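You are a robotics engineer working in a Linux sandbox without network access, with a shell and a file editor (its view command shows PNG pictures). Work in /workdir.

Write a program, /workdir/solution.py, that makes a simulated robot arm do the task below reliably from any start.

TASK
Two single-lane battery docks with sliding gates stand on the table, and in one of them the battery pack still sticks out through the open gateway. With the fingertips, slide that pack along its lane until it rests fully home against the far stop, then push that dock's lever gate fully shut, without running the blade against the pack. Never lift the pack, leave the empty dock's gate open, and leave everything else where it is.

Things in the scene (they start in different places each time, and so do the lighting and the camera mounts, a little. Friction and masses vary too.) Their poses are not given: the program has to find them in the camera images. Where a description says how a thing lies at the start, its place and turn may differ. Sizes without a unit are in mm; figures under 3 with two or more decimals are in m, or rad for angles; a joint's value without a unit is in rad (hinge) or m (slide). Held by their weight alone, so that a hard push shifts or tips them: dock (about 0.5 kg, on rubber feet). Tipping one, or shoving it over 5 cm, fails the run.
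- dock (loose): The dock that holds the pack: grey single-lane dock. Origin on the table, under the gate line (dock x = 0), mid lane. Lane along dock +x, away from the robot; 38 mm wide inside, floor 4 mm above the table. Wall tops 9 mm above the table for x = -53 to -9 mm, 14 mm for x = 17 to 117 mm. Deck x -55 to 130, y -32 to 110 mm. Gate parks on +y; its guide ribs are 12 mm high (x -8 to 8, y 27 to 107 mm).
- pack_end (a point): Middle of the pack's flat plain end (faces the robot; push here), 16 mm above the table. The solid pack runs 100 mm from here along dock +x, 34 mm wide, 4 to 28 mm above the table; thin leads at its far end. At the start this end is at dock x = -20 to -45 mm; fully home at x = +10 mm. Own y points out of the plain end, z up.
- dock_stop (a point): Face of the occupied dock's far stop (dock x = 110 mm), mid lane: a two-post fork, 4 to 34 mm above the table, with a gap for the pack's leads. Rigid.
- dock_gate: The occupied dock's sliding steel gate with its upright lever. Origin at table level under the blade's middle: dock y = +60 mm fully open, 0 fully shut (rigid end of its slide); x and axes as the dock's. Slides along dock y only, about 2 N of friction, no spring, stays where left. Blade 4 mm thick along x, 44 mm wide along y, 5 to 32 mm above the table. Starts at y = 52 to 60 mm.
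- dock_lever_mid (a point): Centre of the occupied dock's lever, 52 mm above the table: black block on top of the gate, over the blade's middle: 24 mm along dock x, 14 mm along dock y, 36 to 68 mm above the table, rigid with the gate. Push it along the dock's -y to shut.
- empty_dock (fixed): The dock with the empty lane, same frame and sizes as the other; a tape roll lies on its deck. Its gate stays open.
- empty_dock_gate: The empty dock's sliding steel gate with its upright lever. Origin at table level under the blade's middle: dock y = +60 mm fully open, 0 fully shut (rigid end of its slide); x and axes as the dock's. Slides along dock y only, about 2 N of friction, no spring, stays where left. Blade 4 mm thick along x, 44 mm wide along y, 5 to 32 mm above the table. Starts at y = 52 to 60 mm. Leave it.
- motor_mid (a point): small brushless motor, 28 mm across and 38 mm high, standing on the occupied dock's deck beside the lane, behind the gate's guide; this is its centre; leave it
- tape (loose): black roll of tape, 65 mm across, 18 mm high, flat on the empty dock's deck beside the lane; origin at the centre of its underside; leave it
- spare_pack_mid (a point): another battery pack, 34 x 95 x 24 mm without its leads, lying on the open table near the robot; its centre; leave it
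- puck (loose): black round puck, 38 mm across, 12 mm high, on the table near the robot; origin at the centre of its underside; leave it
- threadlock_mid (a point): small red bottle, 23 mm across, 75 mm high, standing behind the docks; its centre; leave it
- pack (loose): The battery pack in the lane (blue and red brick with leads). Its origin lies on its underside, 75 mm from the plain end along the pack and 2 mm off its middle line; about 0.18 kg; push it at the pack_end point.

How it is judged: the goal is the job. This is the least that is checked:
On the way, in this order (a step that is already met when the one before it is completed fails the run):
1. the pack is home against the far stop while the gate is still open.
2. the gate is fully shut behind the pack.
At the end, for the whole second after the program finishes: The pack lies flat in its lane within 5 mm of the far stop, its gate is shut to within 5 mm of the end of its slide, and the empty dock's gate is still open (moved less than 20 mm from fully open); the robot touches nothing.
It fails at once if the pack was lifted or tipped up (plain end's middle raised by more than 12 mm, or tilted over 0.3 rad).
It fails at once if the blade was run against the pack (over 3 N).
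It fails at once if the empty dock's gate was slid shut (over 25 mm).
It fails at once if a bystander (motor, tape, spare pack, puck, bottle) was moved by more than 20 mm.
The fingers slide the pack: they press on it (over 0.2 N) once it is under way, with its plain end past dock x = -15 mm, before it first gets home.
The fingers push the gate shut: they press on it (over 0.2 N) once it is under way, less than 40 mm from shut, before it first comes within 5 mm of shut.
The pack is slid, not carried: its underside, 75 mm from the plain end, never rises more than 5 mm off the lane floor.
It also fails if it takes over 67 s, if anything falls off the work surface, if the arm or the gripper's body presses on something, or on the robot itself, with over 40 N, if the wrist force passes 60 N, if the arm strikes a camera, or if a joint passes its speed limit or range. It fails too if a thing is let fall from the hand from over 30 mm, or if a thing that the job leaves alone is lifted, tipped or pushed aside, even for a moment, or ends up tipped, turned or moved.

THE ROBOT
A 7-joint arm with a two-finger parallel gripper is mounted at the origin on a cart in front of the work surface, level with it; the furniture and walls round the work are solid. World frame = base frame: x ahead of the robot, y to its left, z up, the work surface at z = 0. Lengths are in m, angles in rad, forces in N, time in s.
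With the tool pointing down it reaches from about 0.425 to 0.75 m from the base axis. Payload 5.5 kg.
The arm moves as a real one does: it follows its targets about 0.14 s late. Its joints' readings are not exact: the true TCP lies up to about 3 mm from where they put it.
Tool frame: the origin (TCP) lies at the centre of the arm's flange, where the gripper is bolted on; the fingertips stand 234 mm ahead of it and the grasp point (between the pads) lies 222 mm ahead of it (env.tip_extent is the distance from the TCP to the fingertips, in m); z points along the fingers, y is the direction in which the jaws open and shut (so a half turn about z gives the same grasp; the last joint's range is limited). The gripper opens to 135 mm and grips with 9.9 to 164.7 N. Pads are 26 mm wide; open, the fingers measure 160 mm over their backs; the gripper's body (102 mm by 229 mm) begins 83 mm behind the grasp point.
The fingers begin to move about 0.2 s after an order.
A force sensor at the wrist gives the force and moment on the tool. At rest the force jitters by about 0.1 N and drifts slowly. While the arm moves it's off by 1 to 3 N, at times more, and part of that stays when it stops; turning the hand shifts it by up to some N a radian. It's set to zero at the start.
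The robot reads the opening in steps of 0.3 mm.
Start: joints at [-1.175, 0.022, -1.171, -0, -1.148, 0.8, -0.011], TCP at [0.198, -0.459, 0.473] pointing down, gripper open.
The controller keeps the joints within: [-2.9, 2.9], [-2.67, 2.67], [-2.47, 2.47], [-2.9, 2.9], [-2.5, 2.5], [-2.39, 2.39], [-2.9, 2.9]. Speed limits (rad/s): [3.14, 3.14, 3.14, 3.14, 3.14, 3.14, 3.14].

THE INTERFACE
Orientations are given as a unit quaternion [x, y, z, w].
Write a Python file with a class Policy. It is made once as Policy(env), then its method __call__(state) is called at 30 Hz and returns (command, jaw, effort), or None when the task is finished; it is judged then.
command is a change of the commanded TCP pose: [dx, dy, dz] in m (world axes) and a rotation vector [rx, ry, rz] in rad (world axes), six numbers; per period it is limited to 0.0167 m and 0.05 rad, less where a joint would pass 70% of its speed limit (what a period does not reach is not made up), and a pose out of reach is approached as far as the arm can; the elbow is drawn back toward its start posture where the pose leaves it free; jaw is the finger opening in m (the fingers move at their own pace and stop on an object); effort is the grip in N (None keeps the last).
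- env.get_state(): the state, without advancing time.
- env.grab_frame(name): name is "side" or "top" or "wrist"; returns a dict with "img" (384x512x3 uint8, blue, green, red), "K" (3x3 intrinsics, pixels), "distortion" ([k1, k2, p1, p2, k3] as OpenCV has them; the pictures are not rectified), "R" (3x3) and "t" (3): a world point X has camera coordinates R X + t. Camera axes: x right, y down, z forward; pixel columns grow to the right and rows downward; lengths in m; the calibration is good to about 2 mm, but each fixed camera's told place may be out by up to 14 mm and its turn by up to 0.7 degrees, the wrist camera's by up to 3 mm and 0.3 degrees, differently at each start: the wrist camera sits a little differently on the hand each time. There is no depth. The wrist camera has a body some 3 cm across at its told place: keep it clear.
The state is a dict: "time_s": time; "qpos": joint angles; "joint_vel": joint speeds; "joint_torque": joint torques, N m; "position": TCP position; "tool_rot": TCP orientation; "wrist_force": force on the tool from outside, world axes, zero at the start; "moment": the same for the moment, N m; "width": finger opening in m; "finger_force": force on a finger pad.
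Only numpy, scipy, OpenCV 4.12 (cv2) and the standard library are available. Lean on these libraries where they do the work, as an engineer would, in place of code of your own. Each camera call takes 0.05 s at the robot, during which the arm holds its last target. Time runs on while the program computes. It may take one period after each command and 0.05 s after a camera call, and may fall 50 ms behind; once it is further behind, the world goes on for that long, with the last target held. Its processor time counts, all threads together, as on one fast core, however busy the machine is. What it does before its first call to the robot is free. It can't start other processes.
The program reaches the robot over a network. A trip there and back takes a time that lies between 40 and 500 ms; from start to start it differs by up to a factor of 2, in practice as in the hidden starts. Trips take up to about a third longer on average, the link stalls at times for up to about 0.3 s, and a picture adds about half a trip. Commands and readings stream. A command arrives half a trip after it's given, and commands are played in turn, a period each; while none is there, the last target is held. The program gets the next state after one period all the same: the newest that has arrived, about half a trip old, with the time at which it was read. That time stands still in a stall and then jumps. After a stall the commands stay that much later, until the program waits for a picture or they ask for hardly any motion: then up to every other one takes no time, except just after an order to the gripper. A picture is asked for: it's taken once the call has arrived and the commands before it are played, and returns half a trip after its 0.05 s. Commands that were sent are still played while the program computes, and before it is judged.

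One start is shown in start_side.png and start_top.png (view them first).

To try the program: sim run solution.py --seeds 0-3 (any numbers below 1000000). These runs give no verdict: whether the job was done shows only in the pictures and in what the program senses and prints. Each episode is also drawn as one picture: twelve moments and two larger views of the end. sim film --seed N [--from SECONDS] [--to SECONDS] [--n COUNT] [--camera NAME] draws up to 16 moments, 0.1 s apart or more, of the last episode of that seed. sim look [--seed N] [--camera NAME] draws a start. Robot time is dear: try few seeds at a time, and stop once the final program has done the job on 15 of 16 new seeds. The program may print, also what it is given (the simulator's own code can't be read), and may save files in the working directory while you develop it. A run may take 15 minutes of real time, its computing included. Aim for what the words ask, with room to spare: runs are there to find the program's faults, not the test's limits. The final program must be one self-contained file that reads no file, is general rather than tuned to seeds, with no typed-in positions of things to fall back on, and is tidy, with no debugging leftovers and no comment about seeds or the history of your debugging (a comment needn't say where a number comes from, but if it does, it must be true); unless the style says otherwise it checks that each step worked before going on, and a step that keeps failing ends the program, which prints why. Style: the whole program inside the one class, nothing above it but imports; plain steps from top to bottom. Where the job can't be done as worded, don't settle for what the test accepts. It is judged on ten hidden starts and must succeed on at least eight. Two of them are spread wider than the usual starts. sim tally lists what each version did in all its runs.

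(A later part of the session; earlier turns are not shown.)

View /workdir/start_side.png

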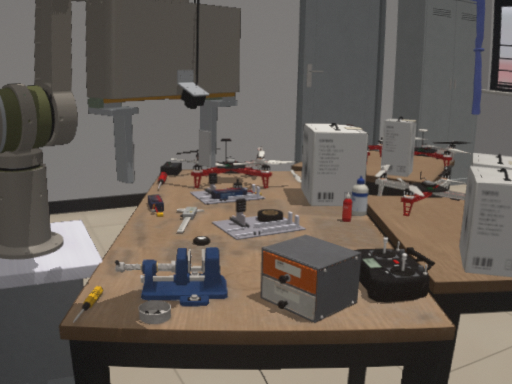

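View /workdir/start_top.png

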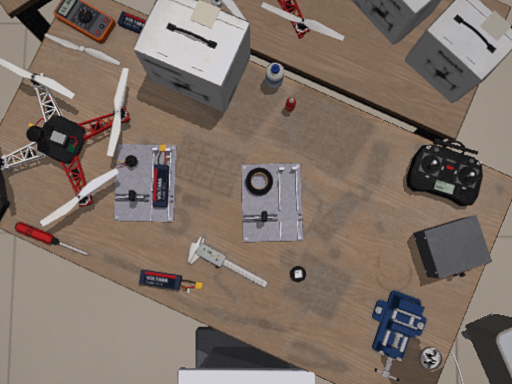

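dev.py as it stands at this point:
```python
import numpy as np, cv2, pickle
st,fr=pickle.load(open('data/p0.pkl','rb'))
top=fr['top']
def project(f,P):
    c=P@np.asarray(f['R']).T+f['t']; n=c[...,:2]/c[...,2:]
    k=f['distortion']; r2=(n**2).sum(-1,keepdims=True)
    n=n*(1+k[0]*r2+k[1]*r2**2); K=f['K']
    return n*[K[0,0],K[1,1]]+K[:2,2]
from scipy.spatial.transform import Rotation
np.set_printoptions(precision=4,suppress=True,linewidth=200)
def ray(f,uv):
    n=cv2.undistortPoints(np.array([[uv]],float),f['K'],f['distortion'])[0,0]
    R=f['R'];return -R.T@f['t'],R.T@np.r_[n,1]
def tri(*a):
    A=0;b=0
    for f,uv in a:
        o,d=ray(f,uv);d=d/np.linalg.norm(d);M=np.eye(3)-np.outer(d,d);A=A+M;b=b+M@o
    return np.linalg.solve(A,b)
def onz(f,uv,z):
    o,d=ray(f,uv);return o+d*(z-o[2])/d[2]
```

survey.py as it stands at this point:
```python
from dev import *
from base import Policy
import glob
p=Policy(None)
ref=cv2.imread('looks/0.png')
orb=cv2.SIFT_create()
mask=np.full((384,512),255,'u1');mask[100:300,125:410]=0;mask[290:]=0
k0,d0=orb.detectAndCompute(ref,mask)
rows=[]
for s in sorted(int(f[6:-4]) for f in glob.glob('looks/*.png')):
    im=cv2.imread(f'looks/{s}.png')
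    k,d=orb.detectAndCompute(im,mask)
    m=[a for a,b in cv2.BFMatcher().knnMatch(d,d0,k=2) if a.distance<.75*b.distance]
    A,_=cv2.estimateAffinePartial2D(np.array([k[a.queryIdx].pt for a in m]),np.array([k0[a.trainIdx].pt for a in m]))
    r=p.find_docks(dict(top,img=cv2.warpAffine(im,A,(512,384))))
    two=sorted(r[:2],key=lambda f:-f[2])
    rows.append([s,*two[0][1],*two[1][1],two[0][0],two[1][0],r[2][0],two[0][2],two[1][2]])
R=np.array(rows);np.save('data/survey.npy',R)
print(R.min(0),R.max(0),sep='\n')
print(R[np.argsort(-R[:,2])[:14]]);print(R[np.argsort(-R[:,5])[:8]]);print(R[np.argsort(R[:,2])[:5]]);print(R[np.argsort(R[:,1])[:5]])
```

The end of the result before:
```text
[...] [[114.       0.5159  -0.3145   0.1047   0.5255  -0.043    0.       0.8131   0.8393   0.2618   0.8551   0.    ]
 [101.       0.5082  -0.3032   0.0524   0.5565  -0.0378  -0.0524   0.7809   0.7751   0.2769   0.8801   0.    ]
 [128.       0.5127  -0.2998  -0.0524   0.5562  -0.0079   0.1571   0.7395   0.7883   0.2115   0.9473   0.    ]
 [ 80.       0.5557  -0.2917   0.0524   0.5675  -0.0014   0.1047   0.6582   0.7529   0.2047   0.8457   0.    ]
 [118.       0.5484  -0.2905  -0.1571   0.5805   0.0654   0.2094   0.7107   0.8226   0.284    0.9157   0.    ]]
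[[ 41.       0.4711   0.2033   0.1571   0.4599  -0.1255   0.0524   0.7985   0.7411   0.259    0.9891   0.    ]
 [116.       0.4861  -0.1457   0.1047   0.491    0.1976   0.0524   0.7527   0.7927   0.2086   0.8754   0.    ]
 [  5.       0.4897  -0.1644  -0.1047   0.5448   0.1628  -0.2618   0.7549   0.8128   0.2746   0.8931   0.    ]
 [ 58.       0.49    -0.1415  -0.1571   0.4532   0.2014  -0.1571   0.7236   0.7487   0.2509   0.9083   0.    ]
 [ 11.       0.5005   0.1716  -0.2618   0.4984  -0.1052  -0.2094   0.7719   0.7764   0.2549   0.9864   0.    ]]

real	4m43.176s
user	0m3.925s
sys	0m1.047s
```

```bash
cd /workdir; python3 -c "
from dev import *
st,fr=pickle.load(open('data/p0.pkl','rb'))
up=lambda a:cv2.resize(a,None,fx=5,fy=5,interpolation=cv2.INTER_CUBIC)
cv2.imwrite('m.png',np.hstack([up(fr['top']['img'][130:300,370:512]),up(fr['side']['img'][170:340,260:450])]))
cv2.imwrite('z.png',up(fr['side']['img'][0:200,70:290]))
"
```

View /workdir/m.png

View /workdir/z.png

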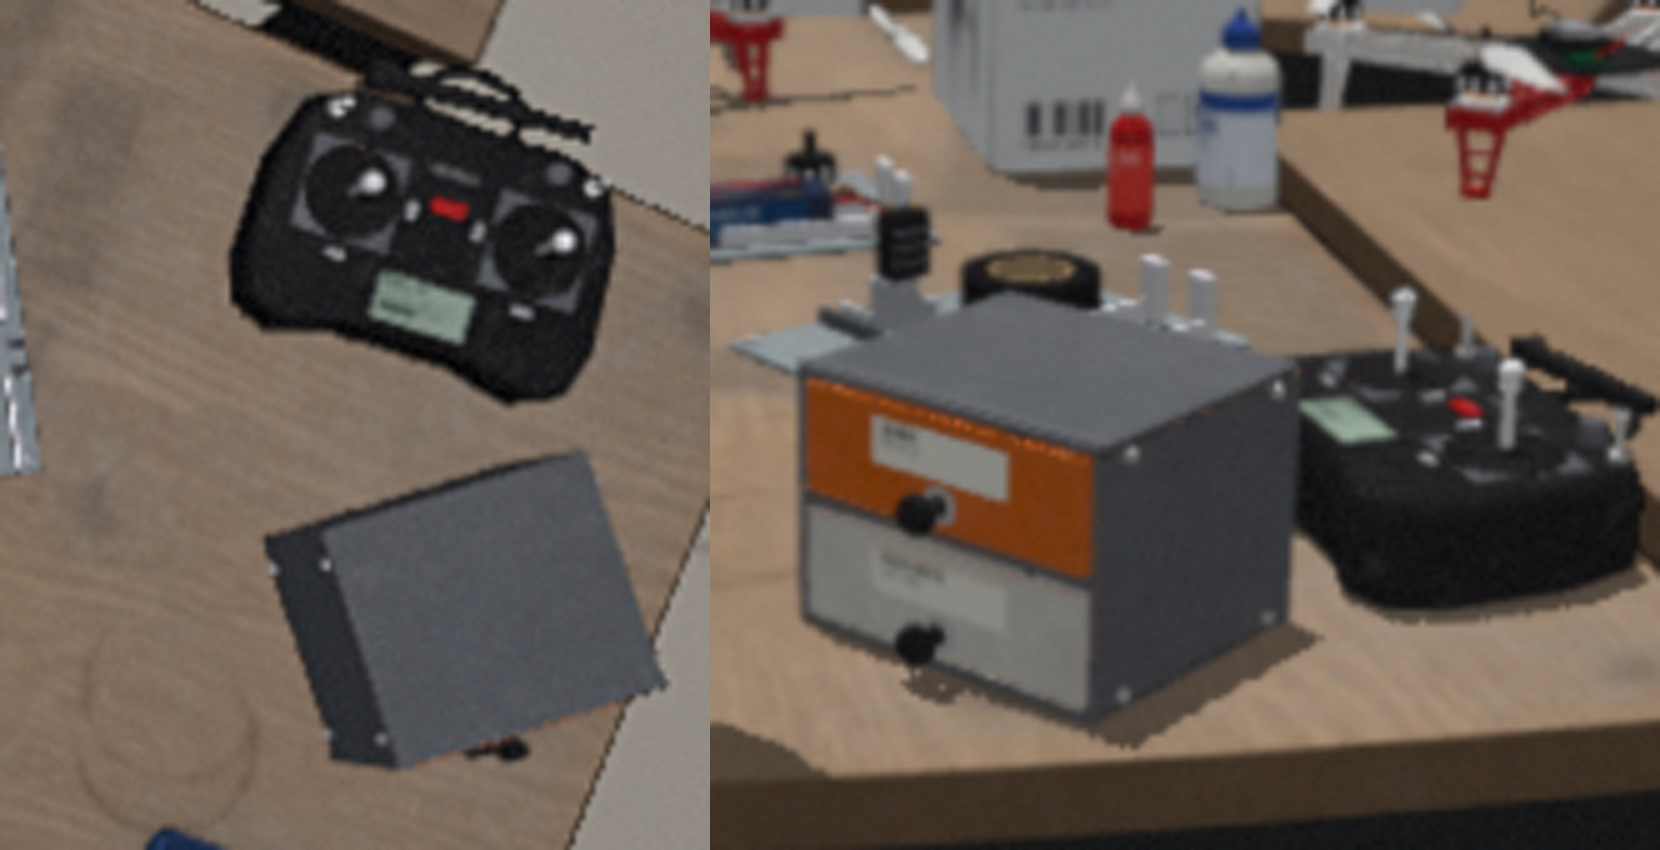

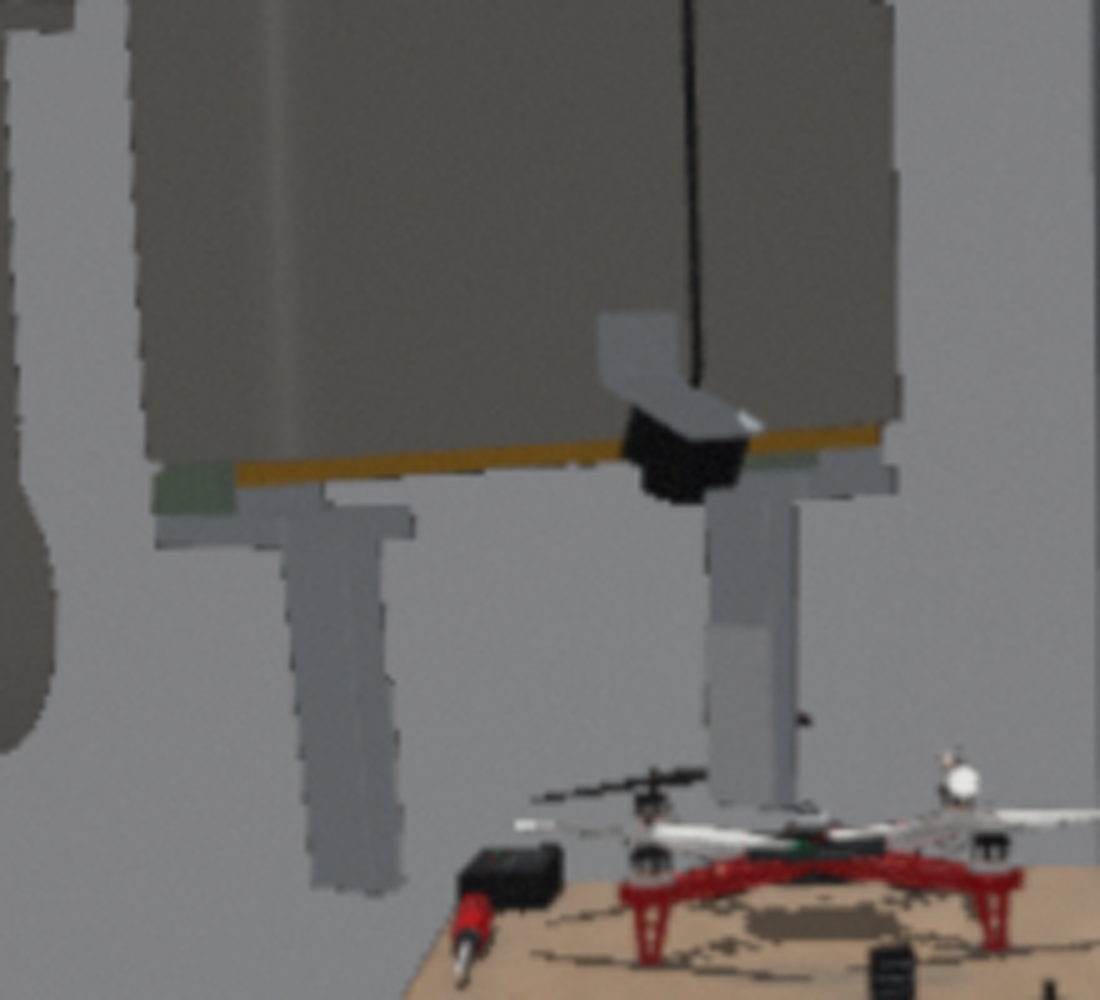

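```bash
cd /workdir; python3 -c "
from dev import *
st,fr=pickle.load(open('data/p0.pkl','rb'))
T=lambda x,y:(fr['top'],(370+x/5,130+y/5)); S=lambda x,y:(fr['side'],(260+(x-710)/5,170+y/5))
for a,b in [(T(322,532),S(1010,292)),(T(400,768),S(803,365)),(T(665,685),S(1100,448)),(T(585,452),S(1297,365)),(T(372,182),S(1403,295))]: print(tri(a,b))
"
```

```text
[ 0.4716 -0.3952  0.0829]
[ 0.3682 -0.4271  0.0828]
[ 0.4035 -0.5458  0.0835]
[ 0.5062 -0.514   0.0822]
[ 0.6303 -0.4282  0.0638]
```

```bash
cd /workdir; cat > solution.py <<'E'
import cv2
import numpy as np
from scipy.optimize import least_squares
from scipy.spatial.transform import Rotation


class Policy:
    """Slides the pack home with the shut fingertips, then pushes its gate shut.

    The hand points down throughout, with its jaws along the lane and the wrist camera over the
    deck. A dock pose is (x, y, z, yaw) in the world; z takes up the camera's height error.
    Lengths are in m, forces in N. The steps are generators that yield one command a period.
    """

    # The dock and the pack, in the dock's frame.
    DECK_X, DECK_Y, DECK_Z = (-0.055, 0.130), (-0.032, 0.110), 0.004
    PACK_HOME, PACK_TOP = 0.010, 0.028
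    STRIPE_START, STRIPE_LENGTH = 0.011, 0.077  # red stripe on the pack, from its plain end
    LEVER_HALF, LEVER_BOTTOM, LEVER_TOP = 0.007, 0.036, 0.068

    # The fingertips, in the dock's frame.
    FINGER_HALF = 0.013  # the shut fingers make a square post
    VIEW = (-0.030, -0.035, 0.090)  # higher than the lever, and the camera sees the whole deck
    PACK_PUSH_Z, GATE_PUSH_Z = 0.017, 0.044  # above the lane walls; above the blade
    GATE_PUSH_X = -0.010  # one finger lies square behind the lever
    GAP = 0.009  # room left when coming down behind a thing

    RATE = 30
    TRAVEL_SPEED, HOVER_SPEED, LOWER_SPEED, PUSH_SPEED, CREEP_SPEED = 0.3, 0.1, 0.03, 0.02, 0.003
    STOP_RISE, BLOCKED_FORCE = 1.5, 6.0
    END_ZONE = 0.006  # an end stop is felt for this far either side of where it was seen
    TOLERANCE = 0.0025
    TRIES, LAST_TRY_TIME = 3, 50.0

    def __init__(self, env):
        self.env = env
        self.state = env.get_state()
        self.target = self.tip()
        self.rotation = Rotation.from_quat(self.state["tool_rot"])
        self.steps = self.job()

    def __call__(self, state):
        self.state = state
        try:
            return next(self.steps), 0.0, 40.0
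        except StopIteration:
            return None
        except RuntimeError as reason:
            print(f"Stopped: {reason}")
            return None

    # ---------------------------------------------------------------- the job

    def job(self):
        # 1. Find the dock that holds the pack, go there and measure it from close by.
        dock = self.find_occupied_dock()
        yield from self.travel(dock)
        dock, pack, gate = yield from self.inspect(dock, first=True)

        # 2. Slide the pack home.
        for _ in self.tries():
            yield from self.push(dock, (1, 0, 0), (pack, 0, self.PACK_PUSH_Z), self.PACK_HOME - pack)
            dock, pack, gate = yield from self.inspect(dock)
            if abs(self.PACK_HOME - pack) < self.TOLERANCE:
                break
        else:
            raise RuntimeError(f"the pack is still {1000 * (self.PACK_HOME - pack):.1f} mm from home")

        # 3. Push the gate shut behind it.
        for _ in self.tries():
            lever_back = (self.GATE_PUSH_X, gate + self.LEVER_HALF, self.GATE_PUSH_Z)
            yield from self.push(dock, (0, -1, 0), lever_back, gate)
            dock, pack, gate = yield from self.inspect(dock)
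            if abs(gate) < self.TOLERANCE:
                break
        else:
            raise RuntimeError(f"the gate is still {1000 * gate:.1f} mm from shut")

        # 4. The hand is clear of everything; the pack must have stayed home.
        if abs(self.PACK_HOME - pack) >= self.TOLERANCE:
            raise RuntimeError("the pack moved while the gate was being shut")
        print(f"Done: pack {1000 * (self.PACK_HOME - pack):.1f} mm from home, "
              f"gate {1000 * gate:.1f} mm from shut.")

    def tries(self):
        """Counts the tries at a step; a repeat is allowed only if there is time to finish it."""
        for count in range(self.TRIES):
            if count == 0 or self.state["time_s"] < self.LAST_TRY_TIME:
                yield count

    def find_occupied_dock(self):
        """Returns the rough pose of the dock with a pack in its lane, from the top camera."""
        for _ in self.tries():
            frame = self.env.grab_frame("top")
            for dock in self.find_decks(frame, (0.6, 0.0), 0.5, np.radians(np.arange(-45, 46, 3))):
                if self.measure_pack(frame, dock) is not None:
                    return dock
        raise RuntimeError("the top camera shows no dock with a pack in its lane")

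    def travel(self, dock):
        """Swings round the base to above the dock, at the height the hand has now."""
        goal = self.to_world(dock, self.VIEW)
        goal[2] = self.target[2]
        yield from self.move(goal, self.TRAVEL_SPEED, yaw=dock[3], round_base=True)

    def inspect(self, dock, first=False):
        """Looks with the wrist camera; returns the dock's pose, the pack end's x, the gate's y."""
        yield from self.move(self.aim(dock, self.VIEW), self.HOVER_SPEED, yaw=dock[3])
        yield from self.settle()
        for count in range(self.TRIES):
            frame = self.env.grab_frame("wrist")
            guesses = [dock]
            if first or count:
                middle = self.to_world(dock, (np.mean(self.DECK_X), np.mean(self.DECK_Y), 0))
                yaws = dock[3] + np.radians(np.arange(-8, 9, 2))
                guesses = self.find_decks(frame, middle[:2], 0.18, yaws)
            seen = self.fit_deck(frame, guesses[0]) if guesses else None
            if seen is not None:
                pack, gate = self.measure_pack(frame, seen), self.measure_gate(frame, seen)
                if pack is not None and gate is not None:
                    return seen, pack, gate
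        raise RuntimeError("the wrist camera cannot make out the deck, the pack and the lever")

    def push(self, dock, direction, face, distance):
        """Comes down behind a face, pushes it to its end stop, lets go and rises again.

        The direction and the point on the face are in the dock's frame; the end stop is expected
        after the given distance.
        """
        along = Rotation.from_euler("z", dock[3]).apply(direction)
        touch = self.aim(dock, face) - self.FINGER_HALF * along
        start = touch - self.GAP * along
        yield from self.move((*start[:2], self.VIEW[2]), self.HOVER_SPEED, yaw=dock[3])
        yield from self.settle()
        free = yield from self.move(start, self.LOWER_SPEED, guarded=True)
        if free:
            near_end = touch + (distance - self.END_ZONE) * along
            free = yield from self.move(near_end, self.PUSH_SPEED, guarded=True)
        if free:
            yield from self.creep(along, 2 * self.END_ZONE)
        else:
            print("The fingers met something on the way.")
        yield from self.move(self.tip() - 0.006 * along, self.PUSH_SPEED)
        yield from self.move((*self.target[:2], self.VIEW[2]), self.HOVER_SPEED)

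    # ---------------------------------------------------------------- moving

    def tip(self):
        """Where the fingertips are when the hand points down."""
        return np.asarray(self.state["position"]) - (0, 0, self.env.tip_extent)

    def aim(self, dock, point):
        """The world point for a point of the dock, its height counted from the table."""
        return self.to_world(dock, point) - (0, 0, dock[2])

    def command(self, target, turn=(0, 0, 0)):
        step, self.target = target - self.target, target
        return np.concatenate([step, turn])

    def move(self, goal, speed, yaw=None, round_base=False, guarded=False):
        """Eases the fingertips to a goal. A guarded move returns False if something is hit."""
        start, goal = self.target, np.asarray(goal)
        turn = np.zeros(3)
        if yaw is not None:
            wanted = Rotation.from_euler("xz", (np.pi, yaw + np.pi / 2))
            turn, self.rotation = (wanted * self.rotation.inv()).as_rotvec(), wanted
        cruise = max(np.linalg.norm(goal - start) / speed, np.linalg.norm(turn) / 0.7, 0.1)
        ramp = np.hanning(int(self.RATE * min(0.3 + 2 * speed, 1.0)))
        shares = np.convolve(np.ones(int(np.ceil(self.RATE * cruise))), ramp)
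        shares /= shares.sum()
        force_before = np.array(self.state["wrist_force"])
        for share, done in zip(shares, np.cumsum(shares)):
            if guarded and np.linalg.norm(self.state["wrist_force"] - force_before) > self.BLOCKED_FORCE:
                return False
            point = start + done * (goal - start)
            if round_base:
                radius = (1 - done) * np.hypot(*start[:2]) + done * np.hypot(*goal[:2])
                point[:2] *= radius / np.hypot(*point[:2])
            yield self.command(point, share * turn)
        return True

    def settle(self):
        """Waits until the arm stands still at its target."""
        for _ in range(3 * self.RATE):
            yield np.zeros(6)
            still = np.abs(self.state["joint_vel"]).max() < 0.01
            if still and np.linalg.norm(self.tip() - self.target) < 0.002:
                return
        raise RuntimeError(f"the arm does not reach {np.round(self.target, 3)}")

    def creep(self, along, reach):
        """Pushes on slowly until the force rises clearly above that of sliding."""
        start = self.target
        forces = []
        for _ in range(int(self.RATE * reach / self.CREEP_SPEED)):
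            yield self.command(self.target + along * self.CREEP_SPEED / self.RATE)
            forces.append(-self.state["wrist_force"] @ along)
            if len(forces) > 15 and np.median(forces[-3:]) > np.median(forces[:15]) + self.STOP_RISE:
                return

    # ---------------------------------------------------------------- seeing

    @staticmethod
    def to_world(dock, points):
        c, s = np.cos(dock[3]), np.sin(dock[3])
        return np.asarray(points) @ np.array([[c, s, 0], [-s, c, 0], [0, 0, 1]]) + dock[:3]

    @staticmethod
    def to_dock(dock, points):
        c, s = np.cos(dock[3]), np.sin(dock[3])
        return (points - dock[:3]) @ np.array([[c, -s, 0], [s, c, 0], [0, 0, 1]])

    @staticmethod
    def grid(xs, ys, z):
        return np.stack(np.broadcast_arrays(xs[:, None], ys[None, :], z), axis=-1)

    @staticmethod
    def camera_place(frame):
        return -np.asarray(frame["R"]).T @ frame["t"]

    @staticmethod
    def sample(frame, image, points):
        """Reads an image of this frame at a two-dimensional array of world points."""
        seen = points @ np.asarray(frame["R"]).T + frame["t"]
        x, y = seen[..., 0] / seen[..., 2], seen[..., 1] / seen[..., 2]
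        k1, k2, p1, p2, k3 = frame["distortion"]
        r2 = x * x + y * y
        radial = 1 + r2 * (k1 + r2 * (k2 + r2 * k3))
        K = np.asarray(frame["K"])
        u = K[0, 0] * (x * radial + 2 * p1 * x * y + p2 * (r2 + 2 * x * x)) + K[0, 2]
        v = K[1, 1] * (y * radial + 2 * p2 * x * y + p1 * (r2 + 2 * y * y)) + K[1, 2]
        return cv2.remap(image, u.astype(np.float32), v.astype(np.float32), cv2.INTER_LINEAR,
                         borderMode=cv2.BORDER_REPLICATE)

    @staticmethod
    def warmth(frame):
        """Red against blue: high on the wooden table, low on a grey deck, in light or shade."""
        blue, _, red = cv2.split(frame["img"].astype(np.float32))
        return (red - blue) / (red + blue + 20)

    def find_decks(self, frame, centre, span, yaws):
        """Returns the poses of deck-sized grey rectangles with wood all round, best first."""
        cell, band = 0.003, 4
        wood = np.clip(self.warmth(frame) / 0.12, 0, 1)
        rows, columns = round(np.ptp(self.DECK_X) / cell), round(np.ptp(self.DECK_Y) / cell)
        axis = np.arange(-span, span, cell)
        plane = self.grid(axis, axis, self.DECK_Z)
        found = []
        for yaw in yaws:
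            points = self.to_world((*centre, 0, yaw), plane)
            view = self.sample(frame, wood, points)
            strips = (cv2.blur(view, (columns, band)), rows), (cv2.blur(view, (band, rows)), columns)
            edges = np.array([np.roll(strip, side * ((size + band) // 2), dim)
                              - np.roll(strip, side * ((size - band) // 2), dim)
                              for dim, (strip, size) in enumerate(strips) for side in (-1, 1)])
            score = (edges.mean(0) + edges.min(0) - cv2.blur(view, (columns, rows))) / 2
            for _ in range(2):
                i, j = np.unravel_index(score.argmax(), score.shape)
                origin = self.to_world((*points[i, j, :2], 0, yaw),
                                       (-np.mean(self.DECK_X), -np.mean(self.DECK_Y), 0))
                found.append((score[i, j], np.append(origin, yaw)))
                score[np.hypot(plane[..., 0] - axis[i], plane[..., 1] - axis[j]) < 0.1] = -1
        decks = []
        for score, dock in sorted(found, key=lambda item: -item[0]):
            if score > 0.3 and all(np.hypot(*(dock - other)[:2]) > 0.1 for other in decks):
                decks.append(dock)
        return decks

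    def fit_deck(self, frame, dock):
        """Fits the pose to the deck's four edges; None if they do not all show."""
        blue, _, red = cv2.split(frame["img"].astype(np.float32))
        grey = blue - 0.65 * red  # about nought on wood, however it is lit
        camera = self.camera_place(frame)
        xs, ys = np.linspace(*self.DECK_X, 42)[1:-1], np.linspace(*self.DECK_Y, 42)[1:-1]
        outline = np.concatenate([self.grid(np.array(self.DECK_X), ys, self.DECK_Z).reshape(-1, 3),
                                  self.grid(xs, np.array(self.DECK_Y), self.DECK_Z)
                                  .swapaxes(0, 1).reshape(-1, 3)])
        outward = np.repeat([(-1, 0, 0), (1, 0, 0), (0, -1, 0), (0, 1, 0)], len(xs), axis=0)

        def misses(pose, rays):
            points = camera + rays * (pose[2] + self.DECK_Z - camera[2]) / rays[:, 2:]
            return ((self.to_dock(pose, points) - outline) * outward).sum(1)

        for reach in (0.008, 0.004, 0.003):
            offsets = np.arange(-reach, reach, 0.0002)
            points = self.to_world(dock, outline[:, None] + offsets[:, None] * outward[:, None])
            profiles = cv2.GaussianBlur(self.sample(frame, grey, points), (25, 1), 4)
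            rays = points[np.arange(len(points)), np.gradient(profiles, axis=1).argmin(1)] - camera
            fit = least_squares(misses, dock, args=(rays,), loss="cauchy", f_scale=0.0005,
                                x_scale=(1, 1, 1, 10))
            dock = fit.x
        agreeing = (np.abs(fit.fun) < 0.0012).reshape(4, -1).mean(1)
        return dock if agreeing.min() > 0.3 and abs(dock[2]) < 0.015 else None

    def measure_pack(self, frame, dock):
        """Returns the dock x of the pack's plain end, from its red stripe; None if there is none."""
        _, green, red = cv2.split(frame["img"].astype(np.float32))
        redness = np.clip(((red - green) / (red + green + 20) - 0.1) / 0.1, 0, 1)
        cell = 0.00025
        xs = np.arange(-0.070, 0.125, cell)
        lane = self.grid(xs, np.arange(0.003, 0.020, 0.001), self.PACK_TOP)
        profile = self.sample(frame, redness, self.to_world(dock, lane)).max(1)
        stripe, flank = round(self.STRIPE_LENGTH / cell), 20
        edges = np.r_[-np.ones(flank), np.ones(flank), np.zeros(stripe - 2 * flank),
                      np.ones(flank), -np.ones(flank)]
        filled = np.correlate(profile, np.pad(np.ones(stripe), flank)) / stripe
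        score = filled + np.correlate(profile, edges) / (2 * flank)
        near_best = np.flatnonzero(score > score.max() - 0.05)
        if filled[score.argmax()] < 0.6:
            return None
        return xs[near_best + flank].mean() - self.STRIPE_START

    def measure_gate(self, frame, dock):
        """Returns the gate's dock y, from the black lever's outline; None if it does not show."""
        cell = 0.00025
        ys = np.arange(-0.030, 0.090, cell)
        grey = cv2.cvtColor(frame["img"], cv2.COLOR_BGR2GRAY).astype(np.float32)
        plane = self.grid(np.arange(-0.008, 0.0061, 0.001), ys, self.LEVER_TOP)
        profile = np.log(self.sample(frame, grey, self.to_world(dock, plane)).mean(0) + 20)
        _, camera_y, camera_z = self.to_dock(dock, self.camera_place(frame))
        shrink = (camera_z - self.LEVER_TOP) / (camera_z - self.LEVER_BOTTOM)
        gates = np.arange(-0.010, 0.070, cell)
        top = gates[:, None] + (-self.LEVER_HALF, self.LEVER_HALF)
        corners = np.hstack([top, camera_y + (top - camera_y) * shrink])
        low, high = corners.min(1, keepdims=True), corners.max(1, keepdims=True)
        band = np.arange(cell, 0.003, cell)

        def shade(where):
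            return np.interp(where, ys, profile).mean(1)

        outside = (shade(low - band) + shade(high + band)) / 2
        inside = (shade(low + band) + shade(high - band)) / 2
        contrast = outside - (inside + shade(low + (high - low) * np.linspace(0, 1, 20))) / 2
        return gates[contrast.argmax()] if contrast.max() > 0.15 else None
E
cat > vt.py <<'E'
from dev import *
from solution import Policy
import time,glob
p=Policy.__new__(Policy)
d,top1,fr,log=pickle.load(open('data/p1_0.pkl','rb'))
d0=p.find_decks(top1,(0.6,0),0.5,np.radians(np.arange(-45,46,3)));print(d0,[p.measure_pack(top1,x) for x in d0])
dock=np.array([d[0],d[1],0,d[2]])
for s,f,_ in fr:
    t=time.process_time()
    mid=p.to_world(dock,(.0375,.039,0))
    g=p.find_decks(f,mid[:2],.18,dock[3]+np.radians(np.arange(-8,9,2)))
    e=p.fit_deck(f,g[0] if g else dock)
    print(g,e,e is not None and (p.measure_pack(f,e),p.measure_gate(f,e)),time.process_time()-t)
for s in sorted(int(f[6:-4]) for f in glob.glob('looks/*.png')):
    f=dict(top,img=cv2.imread(f'looks/{s}.png'))
    d0=p.find_decks(f,(0.6,0),0.5,np.radians(np.arange(-45,46,3)));m=[p.measure_pack(f,x) for x in d0]
    if len(d0)!=2 or sum(x is not None for x in m)!=1: print(s,d0,m)
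E
python3 vt.py
```

```text
[array([ 0.4792, -0.1074,  0.    , -0.1571]), array([ 0.4738,  0.1684,  0.    , -0.2618])] [None, np.float64(-0.02762499999999996)]
[array([ 0.4935,  0.1635,  0.    , -0.2269])] [ 0.4917  0.1628  0.0003 -0.2296] (np.float64(-0.02899999999999996), np.float64(0.05925000000000006)) 0.040756353000000134
[array([ 0.4935,  0.1635,  0.    , -0.2269])] [ 0.4916  0.163   0.0003 -0.2292] (np.float64(-0.02899999999999996), np.float64(0.05925000000000006)) 0.03935784599999992
[] [ 0.4789  0.1665  0.0024 -0.2347] (None, None) 0.04914995099999997
[array([ 0.4924,  0.1645,  0.    , -0.2618])] [ 0.492   0.1625  0.0005 -0.2297] (np.float64(-0.02899999999999996), np.float64(0.05975000000000006)) 0.036655359999999915
```

```bash
cd /workdir; cat > wrap.txt <<'E'


Base = Policy
class Policy(Base):
    def __init__(self, env):
        self.log=[]; self.frames=[]; self.phase=''; self.meas=[]
        me=self
        class Env:
            tip_extent=env.tip_extent
            def get_state(s): return env.get_state()
            def grab_frame(s,n):
                f=env.grab_frame(n); me.frames.append((n,me.state,f)); return f
        super().__init__(Env())
    def inspect(self,*a,**k):
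        self.phase='inspect'
        r=yield from super().inspect(*a,**k)
        self.meas.append(r)
        print('t=%.1f dock'%self.state['time_s'],np.round(r[0][:3]*1000,1),'yaw %.2f pack %.2f gate %.2f'%(np.degrees(r[0][3]),r[1]*1000,r[2]*1000))
        return r
    def push(self,*a,**k):
        self.phase='push%d'%len(self.meas)
        return (yield from super().push(*a,**k))
    def __call__(self,state):
        r=super().__call__(state)
        self.log.append((self.phase,self.target.copy(),state))
        if r is None:
            import pickle,time
            pickle.dump((self.log,self.frames,self.meas),open('data/run_%d.pkl'%time.time_ns(),'wb'))
        return r
E
cat > plot.py <<'E'
from dev import *
import glob,sys
from solution import Policy as P
files=sorted(glob.glob('data/run_*'))[-int(sys.argv[1]):]
rows=[]
for fn in files:
    log,frames,meas=pickle.load(open(fn,'rb'))
    row=[]
    for k in (1,2):
        im=np.full((300,900,3),255,'u1')
        L=[l for l in log if l[0]=='push%d'%k]
        if L:
            dock=meas[k-1][0]; al=Rotation.from_euler('z',dock[3]).apply((1,0,0) if k==1 else (0,-1,0))
            pos=np.array([(l[2]['position']-dock[:3])@al for l in L])*1000+13-(10 if k==1 else -7)
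            tg=np.array([(l[1]-dock[:3])@al for l in L])*1000+13-(10 if k==1 else -7)
            F=np.array([l[2]['wrist_force'] for l in L]);F=F-F[0]
            t=np.arange(len(L))/30
            for f in range(-2,9): cv2.line(im,(0,240-f*28),(900,240-f*28),(200,200,200) if f else (0,0,0))
            for s in range(20): cv2.line(im,(s*50,0),(s*50,300),(230,230,230))
            for y,c in ((-F@al,(0,0,255)),(F[:,2],(0,160,0)),(pos,(255,0,0)),(tg,(255,180,0))):
                cv2.polylines(im,[np.c_[t*50,240-28*np.clip(y,-5,12)].astype('i4')],False,c)
            print(fn[-12:],k,'max pos %.1f max tg %.1f Fmax %.1f'%(pos.max(),tg.max(),(-F@al).max()), 'dock shift',(meas[k][0]-dock)*1000 if len(meas)>k else None)
        row.append(im)
    rows.append(np.hstack(row))
cv2.imwrite('m.png',np.vstack(rows))
E
cat solution.py wrap.txt > dbg.py; sim run dbg.py --seeds 0-1; python3 plot.py 2
```

View /workdir/m.png

```text
seed 0: ran (62.15 s, 0.29 s of it while the program computed)
  peaks (forces smoothed over 0.04 s; joint_speed as a share of its limit): {'wrist_N': 5.78, 'joint_speed': 0.34}
  printed:
    t=5.7 dock [538.8   7.2   1.4] yaw -13.34 pack -20.62 gate 55.00
    t=18.5 dock [540.8   6.3   1.2] yaw -12.89 pack 11.25 gate 55.00
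    t=33.5 dock [539.3 -53.2   1.8] yaw -2.03 pack 10.88 gate 52.50
    t=48.3 dock [540.  -74.1   1.2] yaw 1.82 pack 11.00 gate 13.25
    t=60.2 dock [541.1 -78.7   1.2] yaw 2.79 pack 11.00 gate 0.25
    Done: pack -1.0 mm from home, gate 0.3 mm from shut.
seed 1: ran (59.82 s, 0.17 s of it while the program computed)
  peaks (forces smoothed over 0.04 s; joint_speed as a share of its limit): {'wrist_N': 6.85, 'joint_speed': 0.24}
  printed:
    t=5.2 dock [ 535.  -137.5    0.9] yaw 13.35 pack -43.62 gate 52.00
    t=19.7 dock [ 535.3 -137.4    1. ] yaw 13.44 pack 11.38 gate 52.50
    t=34.4 dock [ 547.8 -166.4    1. ] yaw 19.56 pack 11.13 gate 25.00
    t=47.5 dock [ 552.3 -178.8    1. ] yaw 21.90 pack 11.38 gate 7.00
    t=58.0 dock [ 553.3 -180.1    1. ] yaw 22.27 pack 11.25 gate 0.25
    Done: pack -1.3 mm from home, gate 0.3 mm from shut.
seed 0 drawn, picture: /workdir/pics/film_4_0.png
seed 1 drawn, picture: /workdir/pics/film_4_1.png
2 run
95365651.pkl 1 max pos 4.0 max tg 4.8 Fmax 6.1 dock shift [0.3092 0.1115 0.0618 1.7254]
95365651.pkl 2 max pos 54.8 max tg 55.0 Fmax 2.5 dock shift [ 12.4772 -29.0639   0.017  106.708 ]
07994666.pkl 1 max pos 2.8 max tg 2.8 Fmax 4.9 dock shift [ 1.9592 -0.9753 -0.2101  7.7496]
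07994666.pkl 2 max pos 54.5 max tg 54.3 Fmax 2.8 dock shift [ -1.4426 -59.4992   0.57   189.5236]
```

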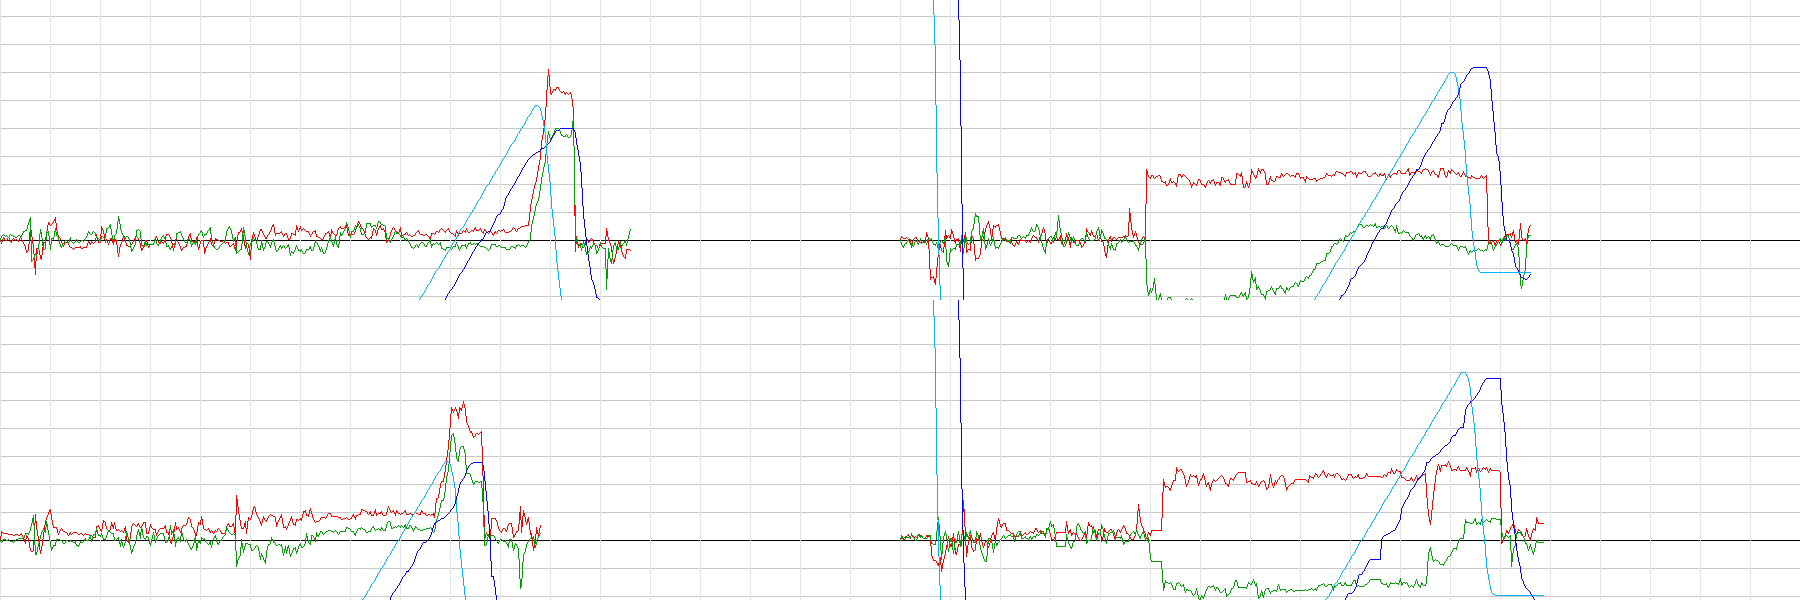

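```bash
cd /workdir; python3 -c "
from dev import *
import glob
np.set_printoptions(precision=2)
for fn in sorted(glob.glob('data/run_*')):
  log,frames,meas=pickle.load(open(fn,'rb'))
  for k in (2,4):
    print(fn,k)
    dock=meas[k-1][0];R=Rotation.from_euler('z',-dock[3])
    for ph,t,s in [l for l in log if l[0]=='push%d'%k][110::12]:
      print(round(s['time_s'],1),R.apply(s['position']+Rotation.from_quat(s['tool_rot']).apply([0,0,.234])-[*dock[:2],0])*1000,R.apply(s['wrist_force']))
"
```

View /workdir/pics/film_4_0.png

```text
data/run_1799215875095365651.pkl 2
23.8 [-10.15  80.78  63.58] [-0.49 -0.4   0.11]
24.3 [-10.04  81.13  49.63] [-0.3  -0.31  0.32]
24.7 [-9.94 81.09 44.48] [-0.49 -0.09  0.07]
25.1 [-11.57  75.33  41.7 ] [-0.75 -0.07 -0.04]
25.5 [-9.52 65.38 44.17] [-0.44  1.85 -2.26]
25.9 [-10.08  58.92  44.5 ] [-0.48  2.14 -2.26]
26.2 [-10.16  51.52  44.54] [-0.38  1.79 -2.37]
26.6 [-10.16  44.09  44.56] [-0.59  1.99 -2.42]
27.1 [-10.14  34.89  44.57] [-0.64  1.65 -1.94]
27.4 [-9.73 29.48 44.57] [-0.36  2.31 -1.85]
27.9 [-9.73 25.43 44.57] [ 0.44  2.06 -1.67]
28.2 [-9.68 24.18 44.61] [ 0.91  2.02 -1.38]
28.7 [-9.68 22.94 44.62] [ 1.29  2.01 -0.64]
29.1 [-9.75 21.78 44.61] [1.58 2.13 0.04]
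29.5 [-9.83 20.65 44.57] [1.3  2.24 0.56]
29.9 [-9.86 19.44 44.53] [1.39 2.08 0.56]
30.3 [-9.86 18.12 44.52] [1.4  2.18 0.44]
30.7 [-9.87 16.89 44.52] [1.42 2.31 0.13]
31.1 [-10.05  15.58  44.52] [ 1.24  2.33 -0.08]
31.5 [-10.22  13.87  44.54] [ 1.32  2.23 -0.19]
31.9 [-10.21  13.38  44.55] [ 1.11  2.   -0.32]
32.3 [-10.15  19.08  45.06] [-0.67 -0.17  0.19]
32.7 [-11.75  21.13  50.13] [-0.65 -0.22 -1.23]
data/run_1799215875095365651.pkl 4
52.1 [-10.46  35.2   45.7 ] [-0.27  0.01 -0.15]
52.5 [-10.15  35.32  42.72] [-0.24  0.05  0.4 ]
52.9 [-9.18 26.11 43.64] [ 1.48  2.18 -0.63]
53.3 [-10.27  24.41  44.44] [ 1.29  2.09 -1.2 ]
53.6 [-10.37  23.29  44.54] [ 1.27  2.16 -1.44]
54.0 [-10.39  22.14  44.55] [ 1.2   2.04 -1.56]
54.5 [-10.26  21.53  44.59] [-0.88  2.02  0.62]
54.9 [-10.19  20.48  44.56] [-1.23  4.09  2.39]
55.3 [-9.85 19.21 44.55] [-0.4   4.21  1.94]
55.7 [-9.75 20.79 44.67] [-0.07  0.19  0.08]
56.1 [-10.69  26.65  46.12] [0.12 0.01 0.1 ]
data/run_1799215875307994666.pkl 2
22.7 [-10.02  83.78  68.33] [ 3.59 -1.    0.2 ]
23.1 [-10.21  84.1   57.35] [ 3.21 -0.98  0.3 ]
23.5 [-10.25  84.12  45.55] [ 3.37 -0.6  -0.18]
23.9 [-10.98  82.68  42.87] [ 3.5  -0.76  0.28]
24.3 [-9.66 72.77 43.45] [ 3.67  1.04 -1.81]
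24.7 [-9.99 67.75 44.46] [ 3.29  1.27 -1.62]
25.1 [-10.1   59.52  44.53] [ 3.38  1.24 -2.13]
25.5 [-10.09  51.47  44.54] [ 3.48  1.1  -1.81]
25.8 [-10.09  45.87  44.54] [ 3.3   1.28 -1.71]
26.3 [-10.09  35.5   44.54] [ 3.41  1.02 -2.06]
26.7 [-9.87 27.43 44.56] [ 3.15  1.15 -1.79]
26.9 [-9.87 25.02 44.57] [ 3.36  1.06 -1.84]
27.5 [-9.88 23.11 44.56] [ 3.59  1.36 -1.56]
27.9 [-9.89 21.75 44.56] [ 3.41  1.07 -1.63]
28.3 [-9.89 20.63 44.56] [ 3.22  1.11 -1.67]
28.7 [-9.89 19.39 44.56] [ 3.44  1.15 -1.62]
29.1 [-9.89 18.26 44.56] [ 3.44  1.12 -1.54]
29.5 [-9.89 17.08 44.56] [ 3.28  1.22 -1.65]
29.9 [-9.98 16.51 44.66] [ 4.6   1.54 -0.92]
30.1 [-9.97 15.77 44.66] [4.69 1.36 0.02]
30.7 [-9.84 14.18 44.58] [4.71 1.47 0.59]
31.1 [-10.29  15.44  44.55] [ 3.4  -1.15 -0.  ]
31.5 [-9.85 21.48 45.68] [ 3.32 -0.99  0.09]
31.8 [-9.09 22.09 55.4 ] [ 4.26 -0.52 -0.1 ]
data/run_1799215875307994666.pkl 4
53.0 [-10.12  41.41  45.84] [ 2.03 -0.74 -0.1 ]
53.4 [-9.98 41.4  44.38] [ 1.93 -0.62  0.32]
53.9 [-10.71  32.33  43.39] [2.67 1.38 1.93]
54.3 [-10.75  25.47  43.1 ] [ 1.3   0.96 -1.25]
54.6 [-9.3  24.73 44.44] [ 1.24  1.37 -1.12]
55.0 [-9.35 23.67 44.84] [ 2.28  1.31 -1.89]
55.4 [-9.51 22.44 44.63] [3.48 1.39 1.28]
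55.8 [-9.65 21.35 44.62] [3.98 1.35 0.12]
56.3 [-10.59  20.16  44.38] [2.46 1.18 1.78]
56.6 [-10.63  19.08  44.42] [3.51 1.31 0.14]
57.0 [-10.47  17.92  44.36] [2.03 3.18 2.56]
57.4 [-10.32  16.69  44.46] [ 2.23  1.26 -1.57]
57.8 [-9.93 19.46 44.47] [ 2.04 -0.88  0.27]
58.2 [-9.17 23.86 44.83] [ 2.67 -0.88  0.18]
```

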